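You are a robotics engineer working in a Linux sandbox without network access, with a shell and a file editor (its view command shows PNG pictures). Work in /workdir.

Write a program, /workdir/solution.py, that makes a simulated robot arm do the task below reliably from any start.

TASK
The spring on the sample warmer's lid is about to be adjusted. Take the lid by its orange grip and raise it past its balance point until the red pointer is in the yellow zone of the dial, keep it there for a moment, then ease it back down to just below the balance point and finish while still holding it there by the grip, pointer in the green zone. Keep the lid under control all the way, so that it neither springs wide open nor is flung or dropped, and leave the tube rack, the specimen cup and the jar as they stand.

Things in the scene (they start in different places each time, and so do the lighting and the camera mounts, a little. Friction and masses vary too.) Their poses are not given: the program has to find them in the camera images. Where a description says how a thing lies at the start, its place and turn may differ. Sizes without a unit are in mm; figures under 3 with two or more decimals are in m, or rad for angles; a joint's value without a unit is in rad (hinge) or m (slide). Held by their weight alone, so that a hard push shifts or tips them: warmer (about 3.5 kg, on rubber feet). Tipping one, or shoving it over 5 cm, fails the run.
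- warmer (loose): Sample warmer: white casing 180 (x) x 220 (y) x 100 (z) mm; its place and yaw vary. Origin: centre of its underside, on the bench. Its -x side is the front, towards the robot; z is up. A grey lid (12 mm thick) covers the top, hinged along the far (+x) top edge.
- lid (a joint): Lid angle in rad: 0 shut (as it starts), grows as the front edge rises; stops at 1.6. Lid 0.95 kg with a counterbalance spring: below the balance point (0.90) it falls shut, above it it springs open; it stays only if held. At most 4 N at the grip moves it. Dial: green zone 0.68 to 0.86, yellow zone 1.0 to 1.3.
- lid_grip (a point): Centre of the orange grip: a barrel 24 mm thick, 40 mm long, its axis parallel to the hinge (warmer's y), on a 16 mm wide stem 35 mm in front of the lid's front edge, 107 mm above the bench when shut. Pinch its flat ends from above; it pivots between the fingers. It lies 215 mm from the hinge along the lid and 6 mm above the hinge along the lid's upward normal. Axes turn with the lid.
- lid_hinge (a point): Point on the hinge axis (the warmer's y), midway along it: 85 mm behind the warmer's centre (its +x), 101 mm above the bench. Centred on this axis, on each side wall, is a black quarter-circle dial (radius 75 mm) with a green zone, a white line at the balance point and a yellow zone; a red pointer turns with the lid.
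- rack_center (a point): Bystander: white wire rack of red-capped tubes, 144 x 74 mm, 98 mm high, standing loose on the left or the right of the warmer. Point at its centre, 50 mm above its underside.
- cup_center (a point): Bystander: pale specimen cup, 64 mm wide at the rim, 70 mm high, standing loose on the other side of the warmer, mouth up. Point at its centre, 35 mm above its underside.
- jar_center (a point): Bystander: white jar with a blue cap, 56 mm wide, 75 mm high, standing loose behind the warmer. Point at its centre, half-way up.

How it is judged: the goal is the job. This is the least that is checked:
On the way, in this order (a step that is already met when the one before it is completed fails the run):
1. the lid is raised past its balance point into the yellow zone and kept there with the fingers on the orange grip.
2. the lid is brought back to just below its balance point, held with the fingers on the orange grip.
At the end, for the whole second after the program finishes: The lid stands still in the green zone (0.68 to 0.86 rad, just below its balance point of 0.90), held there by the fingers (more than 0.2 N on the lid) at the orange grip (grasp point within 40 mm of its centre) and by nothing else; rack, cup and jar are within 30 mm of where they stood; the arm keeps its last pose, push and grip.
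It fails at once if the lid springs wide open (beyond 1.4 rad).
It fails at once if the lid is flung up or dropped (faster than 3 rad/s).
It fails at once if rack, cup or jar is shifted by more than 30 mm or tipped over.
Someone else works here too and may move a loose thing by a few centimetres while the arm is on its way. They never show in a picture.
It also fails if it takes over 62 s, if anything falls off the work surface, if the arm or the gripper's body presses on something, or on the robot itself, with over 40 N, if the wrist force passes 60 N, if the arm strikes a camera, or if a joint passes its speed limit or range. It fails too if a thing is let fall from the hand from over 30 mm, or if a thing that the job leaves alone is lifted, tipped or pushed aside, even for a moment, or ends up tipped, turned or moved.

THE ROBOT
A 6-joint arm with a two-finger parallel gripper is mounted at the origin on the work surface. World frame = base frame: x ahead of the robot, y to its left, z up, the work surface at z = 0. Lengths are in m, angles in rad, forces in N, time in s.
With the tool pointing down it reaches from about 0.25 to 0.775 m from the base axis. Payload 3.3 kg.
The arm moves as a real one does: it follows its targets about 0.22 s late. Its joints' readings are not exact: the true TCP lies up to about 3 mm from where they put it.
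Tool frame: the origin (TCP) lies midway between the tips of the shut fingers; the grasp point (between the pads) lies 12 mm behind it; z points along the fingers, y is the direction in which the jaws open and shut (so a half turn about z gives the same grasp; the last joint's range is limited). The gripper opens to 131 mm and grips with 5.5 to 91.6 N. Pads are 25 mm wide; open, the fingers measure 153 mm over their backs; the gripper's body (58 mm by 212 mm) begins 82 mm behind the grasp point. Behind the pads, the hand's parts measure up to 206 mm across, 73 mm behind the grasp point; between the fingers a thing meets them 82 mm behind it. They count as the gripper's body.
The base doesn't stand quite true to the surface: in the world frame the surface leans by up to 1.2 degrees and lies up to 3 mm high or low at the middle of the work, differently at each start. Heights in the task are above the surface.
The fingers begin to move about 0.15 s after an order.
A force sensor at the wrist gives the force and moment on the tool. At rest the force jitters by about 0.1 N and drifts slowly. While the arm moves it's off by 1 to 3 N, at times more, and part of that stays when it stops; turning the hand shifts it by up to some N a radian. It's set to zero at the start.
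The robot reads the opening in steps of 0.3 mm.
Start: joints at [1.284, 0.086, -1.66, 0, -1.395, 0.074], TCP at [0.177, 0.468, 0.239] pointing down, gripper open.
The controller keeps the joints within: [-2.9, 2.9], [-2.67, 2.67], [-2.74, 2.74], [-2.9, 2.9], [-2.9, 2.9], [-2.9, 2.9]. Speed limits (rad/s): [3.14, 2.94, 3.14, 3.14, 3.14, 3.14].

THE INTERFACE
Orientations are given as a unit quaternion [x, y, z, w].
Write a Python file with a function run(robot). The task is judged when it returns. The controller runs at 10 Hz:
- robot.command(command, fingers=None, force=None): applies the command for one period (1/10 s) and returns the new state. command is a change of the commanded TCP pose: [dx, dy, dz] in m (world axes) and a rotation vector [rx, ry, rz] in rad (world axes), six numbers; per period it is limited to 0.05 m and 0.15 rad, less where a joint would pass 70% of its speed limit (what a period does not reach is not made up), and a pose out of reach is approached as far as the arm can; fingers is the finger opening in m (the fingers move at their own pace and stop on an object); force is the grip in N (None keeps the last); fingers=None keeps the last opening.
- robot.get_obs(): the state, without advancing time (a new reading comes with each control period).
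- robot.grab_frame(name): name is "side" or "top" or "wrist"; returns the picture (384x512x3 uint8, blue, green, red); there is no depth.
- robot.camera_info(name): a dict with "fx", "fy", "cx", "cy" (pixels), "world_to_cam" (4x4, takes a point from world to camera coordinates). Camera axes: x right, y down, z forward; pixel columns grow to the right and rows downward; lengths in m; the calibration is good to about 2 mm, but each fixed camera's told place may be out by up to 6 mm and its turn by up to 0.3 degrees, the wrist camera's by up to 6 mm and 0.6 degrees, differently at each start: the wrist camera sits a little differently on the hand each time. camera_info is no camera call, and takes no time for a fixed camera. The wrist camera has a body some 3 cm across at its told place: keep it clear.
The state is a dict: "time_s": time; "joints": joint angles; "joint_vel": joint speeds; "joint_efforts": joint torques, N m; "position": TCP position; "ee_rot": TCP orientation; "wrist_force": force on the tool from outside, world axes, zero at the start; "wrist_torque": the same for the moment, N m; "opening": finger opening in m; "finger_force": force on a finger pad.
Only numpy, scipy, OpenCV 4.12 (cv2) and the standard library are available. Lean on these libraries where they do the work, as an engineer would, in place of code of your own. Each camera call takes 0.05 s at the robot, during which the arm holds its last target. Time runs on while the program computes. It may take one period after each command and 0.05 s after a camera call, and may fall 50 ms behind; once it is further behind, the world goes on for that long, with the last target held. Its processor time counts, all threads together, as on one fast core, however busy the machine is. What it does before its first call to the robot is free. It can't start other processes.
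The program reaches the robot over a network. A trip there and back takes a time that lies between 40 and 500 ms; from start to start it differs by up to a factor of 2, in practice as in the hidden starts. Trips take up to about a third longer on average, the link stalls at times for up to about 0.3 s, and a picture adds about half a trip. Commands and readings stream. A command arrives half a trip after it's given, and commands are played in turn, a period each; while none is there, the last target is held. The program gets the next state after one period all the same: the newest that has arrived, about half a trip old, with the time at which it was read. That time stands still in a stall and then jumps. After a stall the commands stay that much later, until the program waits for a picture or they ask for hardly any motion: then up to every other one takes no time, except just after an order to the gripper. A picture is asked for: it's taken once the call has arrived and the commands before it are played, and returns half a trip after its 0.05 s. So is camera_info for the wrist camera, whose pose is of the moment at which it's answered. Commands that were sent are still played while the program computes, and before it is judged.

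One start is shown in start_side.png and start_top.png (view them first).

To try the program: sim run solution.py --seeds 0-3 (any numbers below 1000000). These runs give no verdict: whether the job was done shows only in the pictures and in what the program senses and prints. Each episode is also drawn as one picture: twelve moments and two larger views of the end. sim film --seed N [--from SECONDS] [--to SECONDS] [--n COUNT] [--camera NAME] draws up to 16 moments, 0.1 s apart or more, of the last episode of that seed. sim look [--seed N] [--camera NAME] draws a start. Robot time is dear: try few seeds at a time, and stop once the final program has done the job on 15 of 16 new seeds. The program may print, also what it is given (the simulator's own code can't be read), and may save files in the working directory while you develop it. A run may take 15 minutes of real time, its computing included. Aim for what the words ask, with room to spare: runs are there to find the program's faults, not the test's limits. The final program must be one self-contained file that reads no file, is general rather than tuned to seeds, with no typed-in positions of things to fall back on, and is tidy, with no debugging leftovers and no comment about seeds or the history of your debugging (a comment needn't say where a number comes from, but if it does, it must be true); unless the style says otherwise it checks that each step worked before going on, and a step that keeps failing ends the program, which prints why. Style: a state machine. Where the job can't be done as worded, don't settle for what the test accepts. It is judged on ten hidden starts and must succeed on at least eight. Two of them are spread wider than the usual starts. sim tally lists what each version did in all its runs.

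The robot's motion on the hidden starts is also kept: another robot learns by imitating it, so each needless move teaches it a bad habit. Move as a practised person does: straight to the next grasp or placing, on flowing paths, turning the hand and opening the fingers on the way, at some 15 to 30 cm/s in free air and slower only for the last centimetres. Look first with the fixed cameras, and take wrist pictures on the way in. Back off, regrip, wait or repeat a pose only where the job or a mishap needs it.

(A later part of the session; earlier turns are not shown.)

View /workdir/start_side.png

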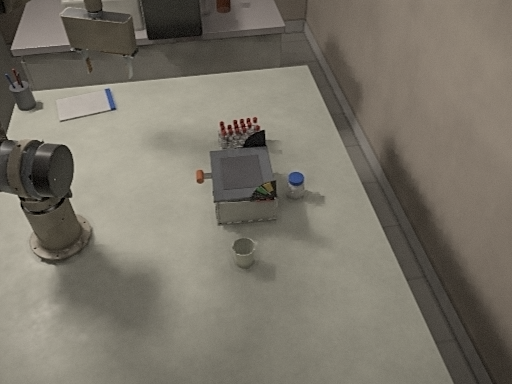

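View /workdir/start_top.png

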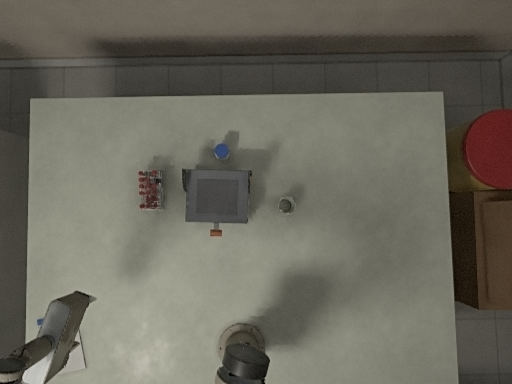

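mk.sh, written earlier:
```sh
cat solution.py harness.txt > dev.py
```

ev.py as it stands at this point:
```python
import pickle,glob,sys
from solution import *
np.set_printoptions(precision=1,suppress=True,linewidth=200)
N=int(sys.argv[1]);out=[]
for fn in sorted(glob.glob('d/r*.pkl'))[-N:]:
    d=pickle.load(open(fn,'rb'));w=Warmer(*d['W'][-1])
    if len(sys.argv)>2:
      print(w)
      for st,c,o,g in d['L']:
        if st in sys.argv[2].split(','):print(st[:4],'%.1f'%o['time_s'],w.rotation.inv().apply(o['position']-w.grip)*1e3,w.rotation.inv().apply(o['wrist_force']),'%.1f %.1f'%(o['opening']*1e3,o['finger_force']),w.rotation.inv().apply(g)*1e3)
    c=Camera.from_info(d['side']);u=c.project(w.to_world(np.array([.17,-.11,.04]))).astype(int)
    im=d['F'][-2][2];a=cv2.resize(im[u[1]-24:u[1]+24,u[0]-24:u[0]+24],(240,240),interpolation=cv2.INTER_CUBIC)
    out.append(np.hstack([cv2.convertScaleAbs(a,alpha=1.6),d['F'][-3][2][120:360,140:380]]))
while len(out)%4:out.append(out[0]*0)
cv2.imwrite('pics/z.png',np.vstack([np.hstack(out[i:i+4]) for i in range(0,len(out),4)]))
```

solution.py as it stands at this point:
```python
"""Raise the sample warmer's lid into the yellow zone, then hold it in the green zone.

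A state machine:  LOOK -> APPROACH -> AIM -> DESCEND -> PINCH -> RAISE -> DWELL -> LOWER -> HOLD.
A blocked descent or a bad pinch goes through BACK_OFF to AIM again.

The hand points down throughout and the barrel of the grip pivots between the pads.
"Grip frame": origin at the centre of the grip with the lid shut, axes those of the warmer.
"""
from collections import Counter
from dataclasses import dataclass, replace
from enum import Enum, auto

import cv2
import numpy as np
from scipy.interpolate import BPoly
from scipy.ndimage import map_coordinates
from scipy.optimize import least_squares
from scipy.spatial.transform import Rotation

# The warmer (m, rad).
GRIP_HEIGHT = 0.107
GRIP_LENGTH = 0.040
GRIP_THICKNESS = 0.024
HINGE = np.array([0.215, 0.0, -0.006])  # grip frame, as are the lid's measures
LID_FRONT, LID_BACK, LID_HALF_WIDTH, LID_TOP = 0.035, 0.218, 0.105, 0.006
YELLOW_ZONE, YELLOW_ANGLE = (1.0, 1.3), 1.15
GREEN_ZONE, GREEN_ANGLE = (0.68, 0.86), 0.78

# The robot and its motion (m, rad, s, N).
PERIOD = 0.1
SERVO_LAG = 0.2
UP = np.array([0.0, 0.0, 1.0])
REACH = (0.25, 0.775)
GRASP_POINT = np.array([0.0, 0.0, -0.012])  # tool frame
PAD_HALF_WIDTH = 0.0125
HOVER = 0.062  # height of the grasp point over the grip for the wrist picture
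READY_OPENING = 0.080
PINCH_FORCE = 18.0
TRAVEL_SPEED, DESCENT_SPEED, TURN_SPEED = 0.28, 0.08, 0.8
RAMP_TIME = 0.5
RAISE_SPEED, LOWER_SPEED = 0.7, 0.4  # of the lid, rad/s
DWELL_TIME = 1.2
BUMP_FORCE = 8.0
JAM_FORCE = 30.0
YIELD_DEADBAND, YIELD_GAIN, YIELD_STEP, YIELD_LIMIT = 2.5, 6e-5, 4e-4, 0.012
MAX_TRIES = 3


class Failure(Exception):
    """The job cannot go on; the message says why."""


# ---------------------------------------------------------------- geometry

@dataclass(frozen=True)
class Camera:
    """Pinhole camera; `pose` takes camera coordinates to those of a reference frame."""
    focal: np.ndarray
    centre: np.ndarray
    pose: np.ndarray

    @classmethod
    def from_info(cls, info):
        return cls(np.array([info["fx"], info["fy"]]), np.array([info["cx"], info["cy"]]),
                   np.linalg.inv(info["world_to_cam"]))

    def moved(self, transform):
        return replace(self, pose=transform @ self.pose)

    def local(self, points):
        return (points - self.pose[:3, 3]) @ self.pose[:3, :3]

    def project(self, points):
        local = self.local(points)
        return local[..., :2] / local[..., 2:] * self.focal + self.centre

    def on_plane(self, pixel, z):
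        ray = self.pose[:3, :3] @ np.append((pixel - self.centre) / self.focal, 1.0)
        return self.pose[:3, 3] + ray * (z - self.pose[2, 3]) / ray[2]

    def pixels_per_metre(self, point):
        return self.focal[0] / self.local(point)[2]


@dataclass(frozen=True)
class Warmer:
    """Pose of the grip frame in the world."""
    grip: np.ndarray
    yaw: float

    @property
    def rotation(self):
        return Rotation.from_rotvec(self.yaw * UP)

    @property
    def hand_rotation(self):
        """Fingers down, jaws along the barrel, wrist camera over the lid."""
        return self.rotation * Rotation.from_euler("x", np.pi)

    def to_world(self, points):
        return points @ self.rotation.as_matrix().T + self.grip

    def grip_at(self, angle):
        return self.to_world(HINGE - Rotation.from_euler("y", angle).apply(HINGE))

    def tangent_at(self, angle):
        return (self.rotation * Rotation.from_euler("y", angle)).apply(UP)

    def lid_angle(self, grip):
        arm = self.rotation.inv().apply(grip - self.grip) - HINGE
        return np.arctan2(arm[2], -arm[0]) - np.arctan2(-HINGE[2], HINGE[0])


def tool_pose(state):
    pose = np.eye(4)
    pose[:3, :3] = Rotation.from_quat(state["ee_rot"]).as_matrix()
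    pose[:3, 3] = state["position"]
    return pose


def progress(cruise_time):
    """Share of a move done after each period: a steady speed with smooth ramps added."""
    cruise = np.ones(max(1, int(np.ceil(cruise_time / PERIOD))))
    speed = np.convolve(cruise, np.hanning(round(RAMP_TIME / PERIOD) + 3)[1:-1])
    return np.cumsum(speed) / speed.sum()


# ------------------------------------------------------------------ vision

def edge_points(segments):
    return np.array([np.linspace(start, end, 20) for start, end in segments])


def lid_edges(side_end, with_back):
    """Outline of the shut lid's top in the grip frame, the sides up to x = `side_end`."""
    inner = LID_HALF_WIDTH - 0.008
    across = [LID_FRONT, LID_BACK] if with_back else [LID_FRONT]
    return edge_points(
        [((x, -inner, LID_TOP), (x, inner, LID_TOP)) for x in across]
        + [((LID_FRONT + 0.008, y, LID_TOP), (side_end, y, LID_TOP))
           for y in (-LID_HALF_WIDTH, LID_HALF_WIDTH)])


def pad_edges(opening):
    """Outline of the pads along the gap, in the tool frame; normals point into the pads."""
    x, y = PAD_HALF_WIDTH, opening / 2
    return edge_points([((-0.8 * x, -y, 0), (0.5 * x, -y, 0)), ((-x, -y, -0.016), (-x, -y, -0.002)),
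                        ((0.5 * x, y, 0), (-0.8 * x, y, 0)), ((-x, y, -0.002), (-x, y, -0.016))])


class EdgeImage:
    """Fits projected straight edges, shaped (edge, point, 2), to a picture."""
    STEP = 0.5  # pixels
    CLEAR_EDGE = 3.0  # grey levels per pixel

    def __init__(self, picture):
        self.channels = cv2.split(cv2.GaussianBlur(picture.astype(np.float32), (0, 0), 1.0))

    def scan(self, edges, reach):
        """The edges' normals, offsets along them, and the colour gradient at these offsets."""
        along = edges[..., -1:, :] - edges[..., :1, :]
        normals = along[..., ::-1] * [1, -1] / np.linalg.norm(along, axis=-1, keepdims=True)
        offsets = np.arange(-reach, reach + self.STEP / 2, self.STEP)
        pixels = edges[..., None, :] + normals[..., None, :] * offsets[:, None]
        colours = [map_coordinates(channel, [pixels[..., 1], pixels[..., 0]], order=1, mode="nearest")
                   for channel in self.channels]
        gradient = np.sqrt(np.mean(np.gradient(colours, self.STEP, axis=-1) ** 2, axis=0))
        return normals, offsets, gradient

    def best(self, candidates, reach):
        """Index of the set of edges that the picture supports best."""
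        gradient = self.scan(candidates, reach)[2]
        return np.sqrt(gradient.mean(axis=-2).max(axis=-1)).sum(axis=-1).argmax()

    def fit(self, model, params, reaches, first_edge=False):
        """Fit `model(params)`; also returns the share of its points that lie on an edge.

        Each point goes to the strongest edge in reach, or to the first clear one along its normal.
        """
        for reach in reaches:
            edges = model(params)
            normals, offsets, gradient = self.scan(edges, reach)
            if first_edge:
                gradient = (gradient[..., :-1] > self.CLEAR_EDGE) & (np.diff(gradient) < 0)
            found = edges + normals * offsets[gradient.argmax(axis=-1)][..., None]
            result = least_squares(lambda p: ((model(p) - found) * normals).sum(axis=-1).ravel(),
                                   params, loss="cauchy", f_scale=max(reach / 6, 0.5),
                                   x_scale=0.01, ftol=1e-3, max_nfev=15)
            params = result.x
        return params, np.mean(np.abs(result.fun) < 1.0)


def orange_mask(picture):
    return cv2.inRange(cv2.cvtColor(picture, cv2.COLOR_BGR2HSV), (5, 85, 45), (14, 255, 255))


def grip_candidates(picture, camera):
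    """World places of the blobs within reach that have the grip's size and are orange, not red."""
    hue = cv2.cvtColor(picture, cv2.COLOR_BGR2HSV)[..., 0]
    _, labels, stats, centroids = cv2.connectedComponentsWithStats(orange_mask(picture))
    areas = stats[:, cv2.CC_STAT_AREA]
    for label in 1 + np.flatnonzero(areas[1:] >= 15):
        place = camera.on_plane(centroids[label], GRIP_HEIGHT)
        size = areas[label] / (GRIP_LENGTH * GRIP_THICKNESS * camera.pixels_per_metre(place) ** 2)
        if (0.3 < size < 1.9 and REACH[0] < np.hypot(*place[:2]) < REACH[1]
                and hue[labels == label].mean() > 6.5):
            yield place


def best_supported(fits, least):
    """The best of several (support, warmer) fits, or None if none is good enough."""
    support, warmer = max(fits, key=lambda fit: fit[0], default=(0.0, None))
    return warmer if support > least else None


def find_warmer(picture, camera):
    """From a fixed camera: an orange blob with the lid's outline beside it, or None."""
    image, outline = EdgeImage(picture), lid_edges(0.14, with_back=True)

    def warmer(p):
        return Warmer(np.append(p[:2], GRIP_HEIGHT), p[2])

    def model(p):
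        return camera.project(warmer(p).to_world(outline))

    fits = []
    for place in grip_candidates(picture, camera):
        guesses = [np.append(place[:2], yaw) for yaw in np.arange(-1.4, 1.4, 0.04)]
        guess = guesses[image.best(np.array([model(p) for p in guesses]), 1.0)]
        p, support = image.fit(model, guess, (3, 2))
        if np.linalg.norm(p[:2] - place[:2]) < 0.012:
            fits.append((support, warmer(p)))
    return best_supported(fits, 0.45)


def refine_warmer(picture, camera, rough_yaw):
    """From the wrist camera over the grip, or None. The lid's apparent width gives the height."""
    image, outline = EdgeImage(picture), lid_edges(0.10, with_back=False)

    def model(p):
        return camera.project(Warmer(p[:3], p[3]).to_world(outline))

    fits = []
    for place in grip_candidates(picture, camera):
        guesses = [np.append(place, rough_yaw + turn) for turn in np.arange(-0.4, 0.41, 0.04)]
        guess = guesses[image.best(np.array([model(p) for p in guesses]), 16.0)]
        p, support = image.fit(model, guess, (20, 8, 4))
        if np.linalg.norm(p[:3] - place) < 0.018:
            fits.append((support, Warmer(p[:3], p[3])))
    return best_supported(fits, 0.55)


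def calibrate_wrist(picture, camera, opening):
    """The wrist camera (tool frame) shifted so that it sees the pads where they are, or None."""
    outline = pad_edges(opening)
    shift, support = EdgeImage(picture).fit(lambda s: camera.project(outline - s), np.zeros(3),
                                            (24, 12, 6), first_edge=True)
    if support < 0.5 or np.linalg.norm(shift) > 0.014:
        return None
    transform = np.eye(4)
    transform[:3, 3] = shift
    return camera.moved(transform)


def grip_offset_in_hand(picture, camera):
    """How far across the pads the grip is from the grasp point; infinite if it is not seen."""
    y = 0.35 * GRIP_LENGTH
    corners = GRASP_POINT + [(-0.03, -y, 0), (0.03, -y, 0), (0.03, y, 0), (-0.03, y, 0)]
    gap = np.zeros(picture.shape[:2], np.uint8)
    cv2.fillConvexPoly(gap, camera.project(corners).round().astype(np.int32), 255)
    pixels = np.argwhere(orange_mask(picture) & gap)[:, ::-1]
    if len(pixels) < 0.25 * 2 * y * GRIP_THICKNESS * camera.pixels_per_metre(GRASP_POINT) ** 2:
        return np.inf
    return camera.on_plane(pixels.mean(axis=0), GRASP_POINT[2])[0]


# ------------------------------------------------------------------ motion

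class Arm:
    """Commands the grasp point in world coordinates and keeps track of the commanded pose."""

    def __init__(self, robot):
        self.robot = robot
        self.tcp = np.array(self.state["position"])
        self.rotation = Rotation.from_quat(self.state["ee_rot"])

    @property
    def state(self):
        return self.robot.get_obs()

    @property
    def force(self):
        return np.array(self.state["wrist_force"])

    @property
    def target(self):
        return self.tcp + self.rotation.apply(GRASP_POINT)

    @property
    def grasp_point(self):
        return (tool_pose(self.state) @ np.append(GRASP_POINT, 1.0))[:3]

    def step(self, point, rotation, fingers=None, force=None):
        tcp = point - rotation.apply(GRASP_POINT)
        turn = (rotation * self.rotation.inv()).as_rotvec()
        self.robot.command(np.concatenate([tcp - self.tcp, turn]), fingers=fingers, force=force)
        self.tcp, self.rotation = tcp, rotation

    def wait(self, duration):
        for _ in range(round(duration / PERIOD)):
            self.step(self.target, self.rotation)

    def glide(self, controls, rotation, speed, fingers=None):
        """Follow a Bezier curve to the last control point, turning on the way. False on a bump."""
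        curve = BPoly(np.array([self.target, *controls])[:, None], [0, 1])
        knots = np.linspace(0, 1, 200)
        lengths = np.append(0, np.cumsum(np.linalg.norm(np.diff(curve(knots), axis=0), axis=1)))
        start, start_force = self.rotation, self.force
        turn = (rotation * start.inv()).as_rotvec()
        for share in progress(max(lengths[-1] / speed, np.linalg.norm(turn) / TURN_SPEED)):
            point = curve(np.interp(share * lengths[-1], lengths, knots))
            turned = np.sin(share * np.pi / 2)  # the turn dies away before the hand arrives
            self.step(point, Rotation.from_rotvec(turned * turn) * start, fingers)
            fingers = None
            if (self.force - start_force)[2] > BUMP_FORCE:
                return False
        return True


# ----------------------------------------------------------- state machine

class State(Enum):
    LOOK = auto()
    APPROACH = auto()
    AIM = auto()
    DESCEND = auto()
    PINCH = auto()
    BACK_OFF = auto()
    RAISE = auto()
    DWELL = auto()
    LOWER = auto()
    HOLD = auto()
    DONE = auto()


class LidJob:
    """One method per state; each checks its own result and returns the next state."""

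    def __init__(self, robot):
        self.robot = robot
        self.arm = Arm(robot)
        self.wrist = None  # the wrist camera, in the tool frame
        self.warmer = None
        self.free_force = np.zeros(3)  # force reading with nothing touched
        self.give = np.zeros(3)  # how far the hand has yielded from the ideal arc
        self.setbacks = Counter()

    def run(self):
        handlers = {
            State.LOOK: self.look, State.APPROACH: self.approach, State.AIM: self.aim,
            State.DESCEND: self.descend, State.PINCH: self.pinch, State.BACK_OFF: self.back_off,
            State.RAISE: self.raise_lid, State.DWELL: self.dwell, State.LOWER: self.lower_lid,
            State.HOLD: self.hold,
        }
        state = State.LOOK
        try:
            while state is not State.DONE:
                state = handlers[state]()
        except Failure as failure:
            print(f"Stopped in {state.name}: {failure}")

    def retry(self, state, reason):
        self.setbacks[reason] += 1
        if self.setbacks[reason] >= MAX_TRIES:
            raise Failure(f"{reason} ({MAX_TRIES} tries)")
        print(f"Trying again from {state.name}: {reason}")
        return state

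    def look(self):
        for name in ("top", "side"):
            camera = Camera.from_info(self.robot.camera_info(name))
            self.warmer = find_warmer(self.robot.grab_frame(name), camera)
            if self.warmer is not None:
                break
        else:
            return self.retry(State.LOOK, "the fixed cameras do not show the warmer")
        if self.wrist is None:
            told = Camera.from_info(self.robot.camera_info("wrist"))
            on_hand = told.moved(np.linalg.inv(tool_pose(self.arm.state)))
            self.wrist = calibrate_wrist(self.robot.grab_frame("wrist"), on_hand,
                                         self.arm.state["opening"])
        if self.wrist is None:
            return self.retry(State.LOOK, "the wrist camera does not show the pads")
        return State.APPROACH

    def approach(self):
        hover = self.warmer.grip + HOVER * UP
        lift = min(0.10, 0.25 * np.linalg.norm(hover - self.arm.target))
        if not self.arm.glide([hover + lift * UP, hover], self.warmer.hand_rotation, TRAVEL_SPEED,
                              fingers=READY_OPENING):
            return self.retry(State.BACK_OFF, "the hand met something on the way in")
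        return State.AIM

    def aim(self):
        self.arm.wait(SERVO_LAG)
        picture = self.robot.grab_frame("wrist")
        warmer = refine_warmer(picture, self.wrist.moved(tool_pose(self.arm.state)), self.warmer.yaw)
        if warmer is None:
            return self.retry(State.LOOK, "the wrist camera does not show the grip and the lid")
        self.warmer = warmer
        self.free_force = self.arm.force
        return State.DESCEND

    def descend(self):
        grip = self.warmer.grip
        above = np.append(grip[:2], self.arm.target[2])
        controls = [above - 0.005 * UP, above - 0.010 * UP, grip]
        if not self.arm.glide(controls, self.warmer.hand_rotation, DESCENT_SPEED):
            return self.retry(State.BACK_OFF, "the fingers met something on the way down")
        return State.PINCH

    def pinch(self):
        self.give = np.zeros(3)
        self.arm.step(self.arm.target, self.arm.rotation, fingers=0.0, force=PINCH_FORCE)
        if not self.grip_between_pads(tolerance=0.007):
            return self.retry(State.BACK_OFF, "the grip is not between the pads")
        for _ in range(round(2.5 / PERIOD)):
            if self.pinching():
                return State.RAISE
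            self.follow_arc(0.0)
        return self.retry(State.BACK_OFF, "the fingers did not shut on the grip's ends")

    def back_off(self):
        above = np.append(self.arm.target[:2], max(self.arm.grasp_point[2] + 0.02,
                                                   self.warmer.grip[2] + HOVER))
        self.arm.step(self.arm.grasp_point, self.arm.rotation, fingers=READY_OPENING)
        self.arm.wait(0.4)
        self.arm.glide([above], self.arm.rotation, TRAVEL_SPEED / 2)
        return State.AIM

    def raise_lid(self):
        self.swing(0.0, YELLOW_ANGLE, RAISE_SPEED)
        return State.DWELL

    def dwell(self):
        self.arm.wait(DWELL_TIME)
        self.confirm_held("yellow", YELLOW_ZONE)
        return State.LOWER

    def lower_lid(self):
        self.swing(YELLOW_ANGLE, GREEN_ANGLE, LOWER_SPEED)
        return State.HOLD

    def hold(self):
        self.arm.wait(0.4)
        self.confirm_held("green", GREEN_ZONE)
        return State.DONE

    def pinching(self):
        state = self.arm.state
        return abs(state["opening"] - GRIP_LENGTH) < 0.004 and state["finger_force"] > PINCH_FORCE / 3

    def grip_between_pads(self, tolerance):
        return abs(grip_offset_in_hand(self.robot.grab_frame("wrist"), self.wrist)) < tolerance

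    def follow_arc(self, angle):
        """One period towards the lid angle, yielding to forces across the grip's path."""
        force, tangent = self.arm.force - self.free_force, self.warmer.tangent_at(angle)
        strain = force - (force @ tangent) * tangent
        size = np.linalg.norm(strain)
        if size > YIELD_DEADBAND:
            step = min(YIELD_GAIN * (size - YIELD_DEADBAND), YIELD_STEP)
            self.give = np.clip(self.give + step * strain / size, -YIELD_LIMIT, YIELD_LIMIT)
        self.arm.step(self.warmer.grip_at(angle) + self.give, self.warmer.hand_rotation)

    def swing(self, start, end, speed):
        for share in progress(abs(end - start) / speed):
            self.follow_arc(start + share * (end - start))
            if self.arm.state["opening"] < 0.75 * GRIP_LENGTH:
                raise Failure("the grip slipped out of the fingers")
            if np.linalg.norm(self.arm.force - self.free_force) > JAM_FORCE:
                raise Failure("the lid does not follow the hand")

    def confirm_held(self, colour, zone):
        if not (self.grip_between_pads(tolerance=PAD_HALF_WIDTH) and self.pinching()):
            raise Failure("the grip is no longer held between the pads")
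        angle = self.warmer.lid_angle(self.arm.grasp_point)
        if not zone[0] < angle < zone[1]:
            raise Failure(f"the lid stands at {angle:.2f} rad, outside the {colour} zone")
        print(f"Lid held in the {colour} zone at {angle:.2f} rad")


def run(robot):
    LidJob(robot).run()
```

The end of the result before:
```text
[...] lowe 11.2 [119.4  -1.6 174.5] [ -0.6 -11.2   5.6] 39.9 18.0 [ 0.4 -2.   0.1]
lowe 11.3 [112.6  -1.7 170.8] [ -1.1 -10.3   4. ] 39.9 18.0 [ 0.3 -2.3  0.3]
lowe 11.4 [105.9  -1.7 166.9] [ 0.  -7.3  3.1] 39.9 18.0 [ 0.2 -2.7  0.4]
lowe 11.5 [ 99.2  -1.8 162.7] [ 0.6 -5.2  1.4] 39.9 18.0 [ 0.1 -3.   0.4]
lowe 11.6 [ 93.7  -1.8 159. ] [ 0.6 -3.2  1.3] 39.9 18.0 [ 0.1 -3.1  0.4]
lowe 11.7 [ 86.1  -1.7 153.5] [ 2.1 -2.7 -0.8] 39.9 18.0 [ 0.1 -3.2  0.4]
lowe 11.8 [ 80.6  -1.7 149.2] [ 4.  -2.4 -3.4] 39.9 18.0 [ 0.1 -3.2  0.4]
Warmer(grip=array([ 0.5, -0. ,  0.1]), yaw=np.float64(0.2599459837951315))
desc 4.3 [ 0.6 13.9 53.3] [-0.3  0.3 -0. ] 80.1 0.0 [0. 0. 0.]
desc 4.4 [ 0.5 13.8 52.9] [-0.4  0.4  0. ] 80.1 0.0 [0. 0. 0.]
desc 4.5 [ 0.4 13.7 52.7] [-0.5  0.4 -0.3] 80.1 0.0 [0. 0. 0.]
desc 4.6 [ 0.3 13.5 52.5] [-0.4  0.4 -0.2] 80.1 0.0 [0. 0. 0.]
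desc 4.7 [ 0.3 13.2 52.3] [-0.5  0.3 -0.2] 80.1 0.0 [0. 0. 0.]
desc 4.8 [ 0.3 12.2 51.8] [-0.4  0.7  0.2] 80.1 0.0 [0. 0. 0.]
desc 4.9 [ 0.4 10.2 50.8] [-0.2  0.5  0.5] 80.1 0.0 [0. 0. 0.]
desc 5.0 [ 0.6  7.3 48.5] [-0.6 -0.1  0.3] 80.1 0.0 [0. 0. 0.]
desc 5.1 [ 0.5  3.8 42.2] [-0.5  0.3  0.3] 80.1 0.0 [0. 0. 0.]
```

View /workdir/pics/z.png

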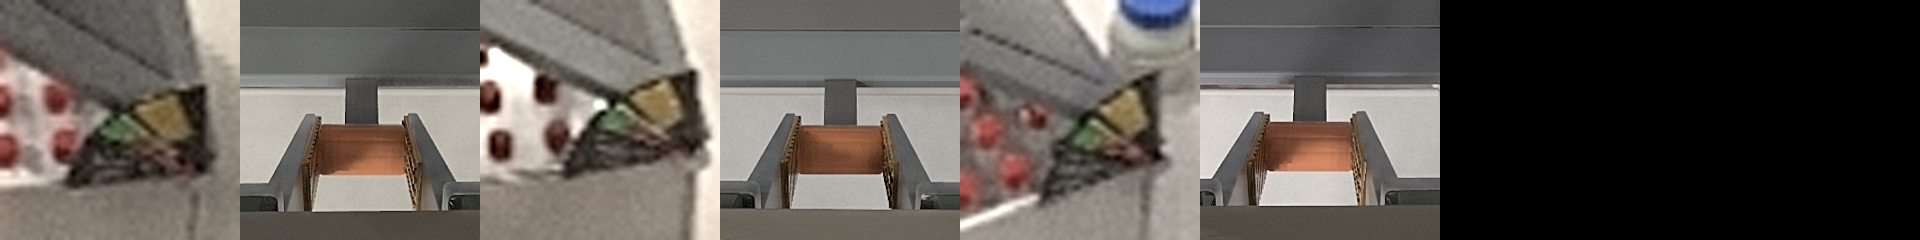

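```bash
cd /workdir; python3 - <<'E'
s=open('solution.py').read()
def rep(a,b):
    global s
    assert s.count(a)==1,a
    s=s.replace(a,b)
rep('HOVER = 0.062','HOVER = 0.080')
rep('0.28, 0.08, 0.8','0.28, 0.10, 0.8')
rep('''TRAVEL_SPEED,
                              fingers=READY_OPENING):''','TRAVEL_SPEED):')
rep('hand_rotation, DESCENT_SPEED)','hand_rotation, DESCENT_SPEED, READY_OPENING)')
rep('''    def __init__(self, picture):
''','''    def __init__(self, picture):
        self.size = np.array(picture.shape[1::-1])
''')
rep('''            result = least_squares(lambda p: ((model(p) - found) * normals).sum(axis=-1).ravel(),
''','''            seen = ((edges > 2) & (edges < self.size - 3)).all(axis=-1)
            if seen.mean() < 0.5:
                return params, 0.0
            result = least_squares(lambda p: ((model(p) - found) * normals).sum(axis=-1)[seen],
''')
rep('the share of its points that','the share of its visible points that')
rep('''        self.warmer = warmer
        self.free''','''        self.warmer = warmer
        self.free''')
rep('above - 0.005 * UP, above - 0.010 * UP','above - 0.010 * UP, above - 0.020 * UP')
open('solution.py','w').write(s)
E
python3 - <<'E'
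import pickle,glob,numpy as np
L=[l[2] for f in glob.glob('d/r*.pkl') for l in pickle.load(open(f,'rb'))['L']]
q=np.array([o['joints'] for o in L]);p=np.array([o['position'] for o in L]);r=np.hypot(p[:,0],p[:,1])
print(q.min(0),q.max(0))
a=q[:,1];b=q[:,1]-q[:,2]
A=np.c_[np.ones(len(a)),np.exp(1j*a),np.exp(1j*b)];x,res,*_=np.linalg.lstsq(A,r+1j*p[:,2]);print(x,res)
for z in(.1,.29):print(z,x[0].real+np.sqrt((abs(x[1])+abs(x[2]))**2-(z-x[0].imag)**2))
E
sh mk.sh; cp dev.py dev2.py; cat >> dev2.py <<'E'
def hook(j,n,done=[]):
    if n=='look' and not hasattr(j,'hk'):
        j.hk=1;a=j.warmer.grip[0]*1e5%6.28;e=np.array([np.cos(a),np.sin(a),0])*.05;print('inject',e)
        j.warmer=Warmer(j.warmer.grip+j.warmer.rotation.apply(e),j.warmer.yaw+.2*np.sin(a*7))
E
sim run dev2.py --seeds 12-16; python3 - <<'E'
import pickle,glob,numpy as np,cv2
I=[f[2] for fn in sorted(glob.glob('d/r*.pkl'))[-5:] for f in pickle.load(open(fn,'rb'))['F'] if f[0]=='aim']
while len(I)%3:I.append(I[0]*0)
cv2.imwrite('pics/z.png',np.vstack([np.hstack(I[i:i+3]) for i in range(0,len(I),3)]))
E
```

View /workdir/pics/z.png

```text
[-0.07893552 -0.27359407 -2.04190892 -0.00501717 -1.53326015 -0.20989303] [ 1.28401674  0.33110501 -1.27701599  0.0029942  -1.05915713  0.33308351]
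[ 0.85292799+0.4004179j  -0.00264463-0.34750161j  0.2410522 +0.34985262j] [0.02360516]
0.1 1.5644767534415294
0.29 1.6173627136749493
seed 12: ran (16.04 s)
  peaks (forces smoothed over 0.04 s; joint_speed as a share of its limit): {'wrist_N': 14.22, 'joint_speed': 0.19}
  printed:
    inject [-0.0285  0.041   0.    ]
    Trying again from LOOK: the wrist camera does not show the grip and the lid
    Lid held in the yellow zone at 1.15 rad
    Lid held in the green zone at 0.78 rad
    look 1.1, approach 3.0, aim 3.7, look 4.1, approach 4.8, aim 5.5, descend 6.9, pinch 7.5, raise_lid 9.8, dwell 11.4, lower_lid 12.9, hold 13.7
    grip [0.3996 0.1828 0.1023] yaw 0.040 vs top [-3. -5. -5.] -0.001
    inhand [-1.4, -5.9, -5.8] give [0.1 5.2 0.2] Fmax [ 8.9 13.6 11.5] Fend [ 5.9 -5.2 -5.8] open 0.0399 ff 18.0
seed 13: ran (13.66 s)
  peaks (forces smoothed over 0.04 s; joint_speed as a share of its limit): {'wrist_N': 11.48, 'joint_speed': 0.21}
  printed:
    inject [-0.0439 -0.024   0.    ]
    Lid held in the yellow zone at 1.15 rad
    Lid held in the green zone at 0.78 rad
    look 0.7, approach 3.0, aim 3.5, descend 5.1, pinch 5.7, raise_lid 7.9, dwell 9.4, lower_lid 10.9, hold 11.6
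    grip [0.4628 0.1102 0.1075] yaw 0.345 vs top [-5. -9.  0.] 0.003
    inhand [-1.9, -3.1, -2.9] give [ 1.2 -4.4 -1.3] Fmax [10.   8.4  9.9] Fend [1.3 8.4 1. ] open 0.0399 ff 18.0
seed 14: ran (15.3 s)
  peaks (forces smoothed over 0.04 s; joint_speed as a share of its limit): {'wrist_N': 14.07, 'joint_speed': 0.23}
  printed:
    inject [-0.0323 -0.0382  0.    ]
    Lid held in the yellow zone at 1.15 rad
    Lid held in the green zone at 0.79 rad
    look 1.1, approach 3.6, aim 4.3, descend 5.9, pinch 6.7, raise_lid 8.9, dwell 10.6, lower_lid 12.1, hold 13.0
    grip [0.4691 0.0163 0.1057] yaw -0.056 vs top [ 0. -6. -2.] -0.000
    inhand [-0.7, -4.2, -3.1] give [-0.2  2.8  0.9] Fmax [ 7.8 12.6  8. ] Fend [ 7.2 -1.  -6.5] open 0.0399 ff 18.0
seed 15: ran (14.98 s)
  peaks (forces smoothed over 0.04 s; joint_speed as a share of its limit): {'wrist_N': 12.43, 'joint_speed': 0.24}
  printed:
    inject [-0.005   0.0498  0.    ]
    Lid held in the yellow zone at 1.15 rad
    Lid held in the green zone at 0.79 rad
    look 1.0, approach 3.5, aim 4.2, descend 5.8, pinch 6.5, raise_lid 8.7, dwell 10.3, lower_lid 11.8, hold 12.7
    grip [0.4486 0.2036 0.1067] yaw -0.189 vs top [-1.  0. -1.] -0.005
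    inhand [0.1, -0.4, 0.6] give [-2.2 -0.8  1.7] Fmax [ 6.2 17.7 12.4] Fend [ 4.9  3.8 -3.2] open 0.0399 ff 18.0
seed 16: ran (15.01 s)
  peaks (forces smoothed over 0.04 s; joint_speed as a share of its limit): {'wrist_N': 14.94, 'joint_speed': 0.23}
  printed:
    inject [-0.0499 -0.0031  0.    ]
    Lid held in the yellow zone at 1.14 rad
    Lid held in the green zone at 0.78 rad
    look 1.0, approach 3.7, aim 4.4, descend 6.0, pinch 6.6, raise_lid 8.8, dwell 10.4, lower_lid 11.9, hold 12.8
    grip [ 0.4631 -0.0581  0.108 ] yaw -0.355 vs top [-1.  3.  0.] -0.009
    inhand [-1.2, -4.1, -3.3] give [-0.   6.7  0.7] Fmax [ 7.6 24.   8.1] Fend [ 5.6 -4.1 -5. ] open 0.0402 ff 18.0
seed 12 drawn, picture: /workdir/pics/film_26_12.png
seed 13 drawn, picture: /workdir/pics/film_26_13.png
seed 14 drawn, picture: /workdir/pics/film_26_14.png
seed 15 drawn, picture: /workdir/pics/film_26_15.png
seed 16 drawn, picture: /workdir/pics/film_26_16.png
5 run
```

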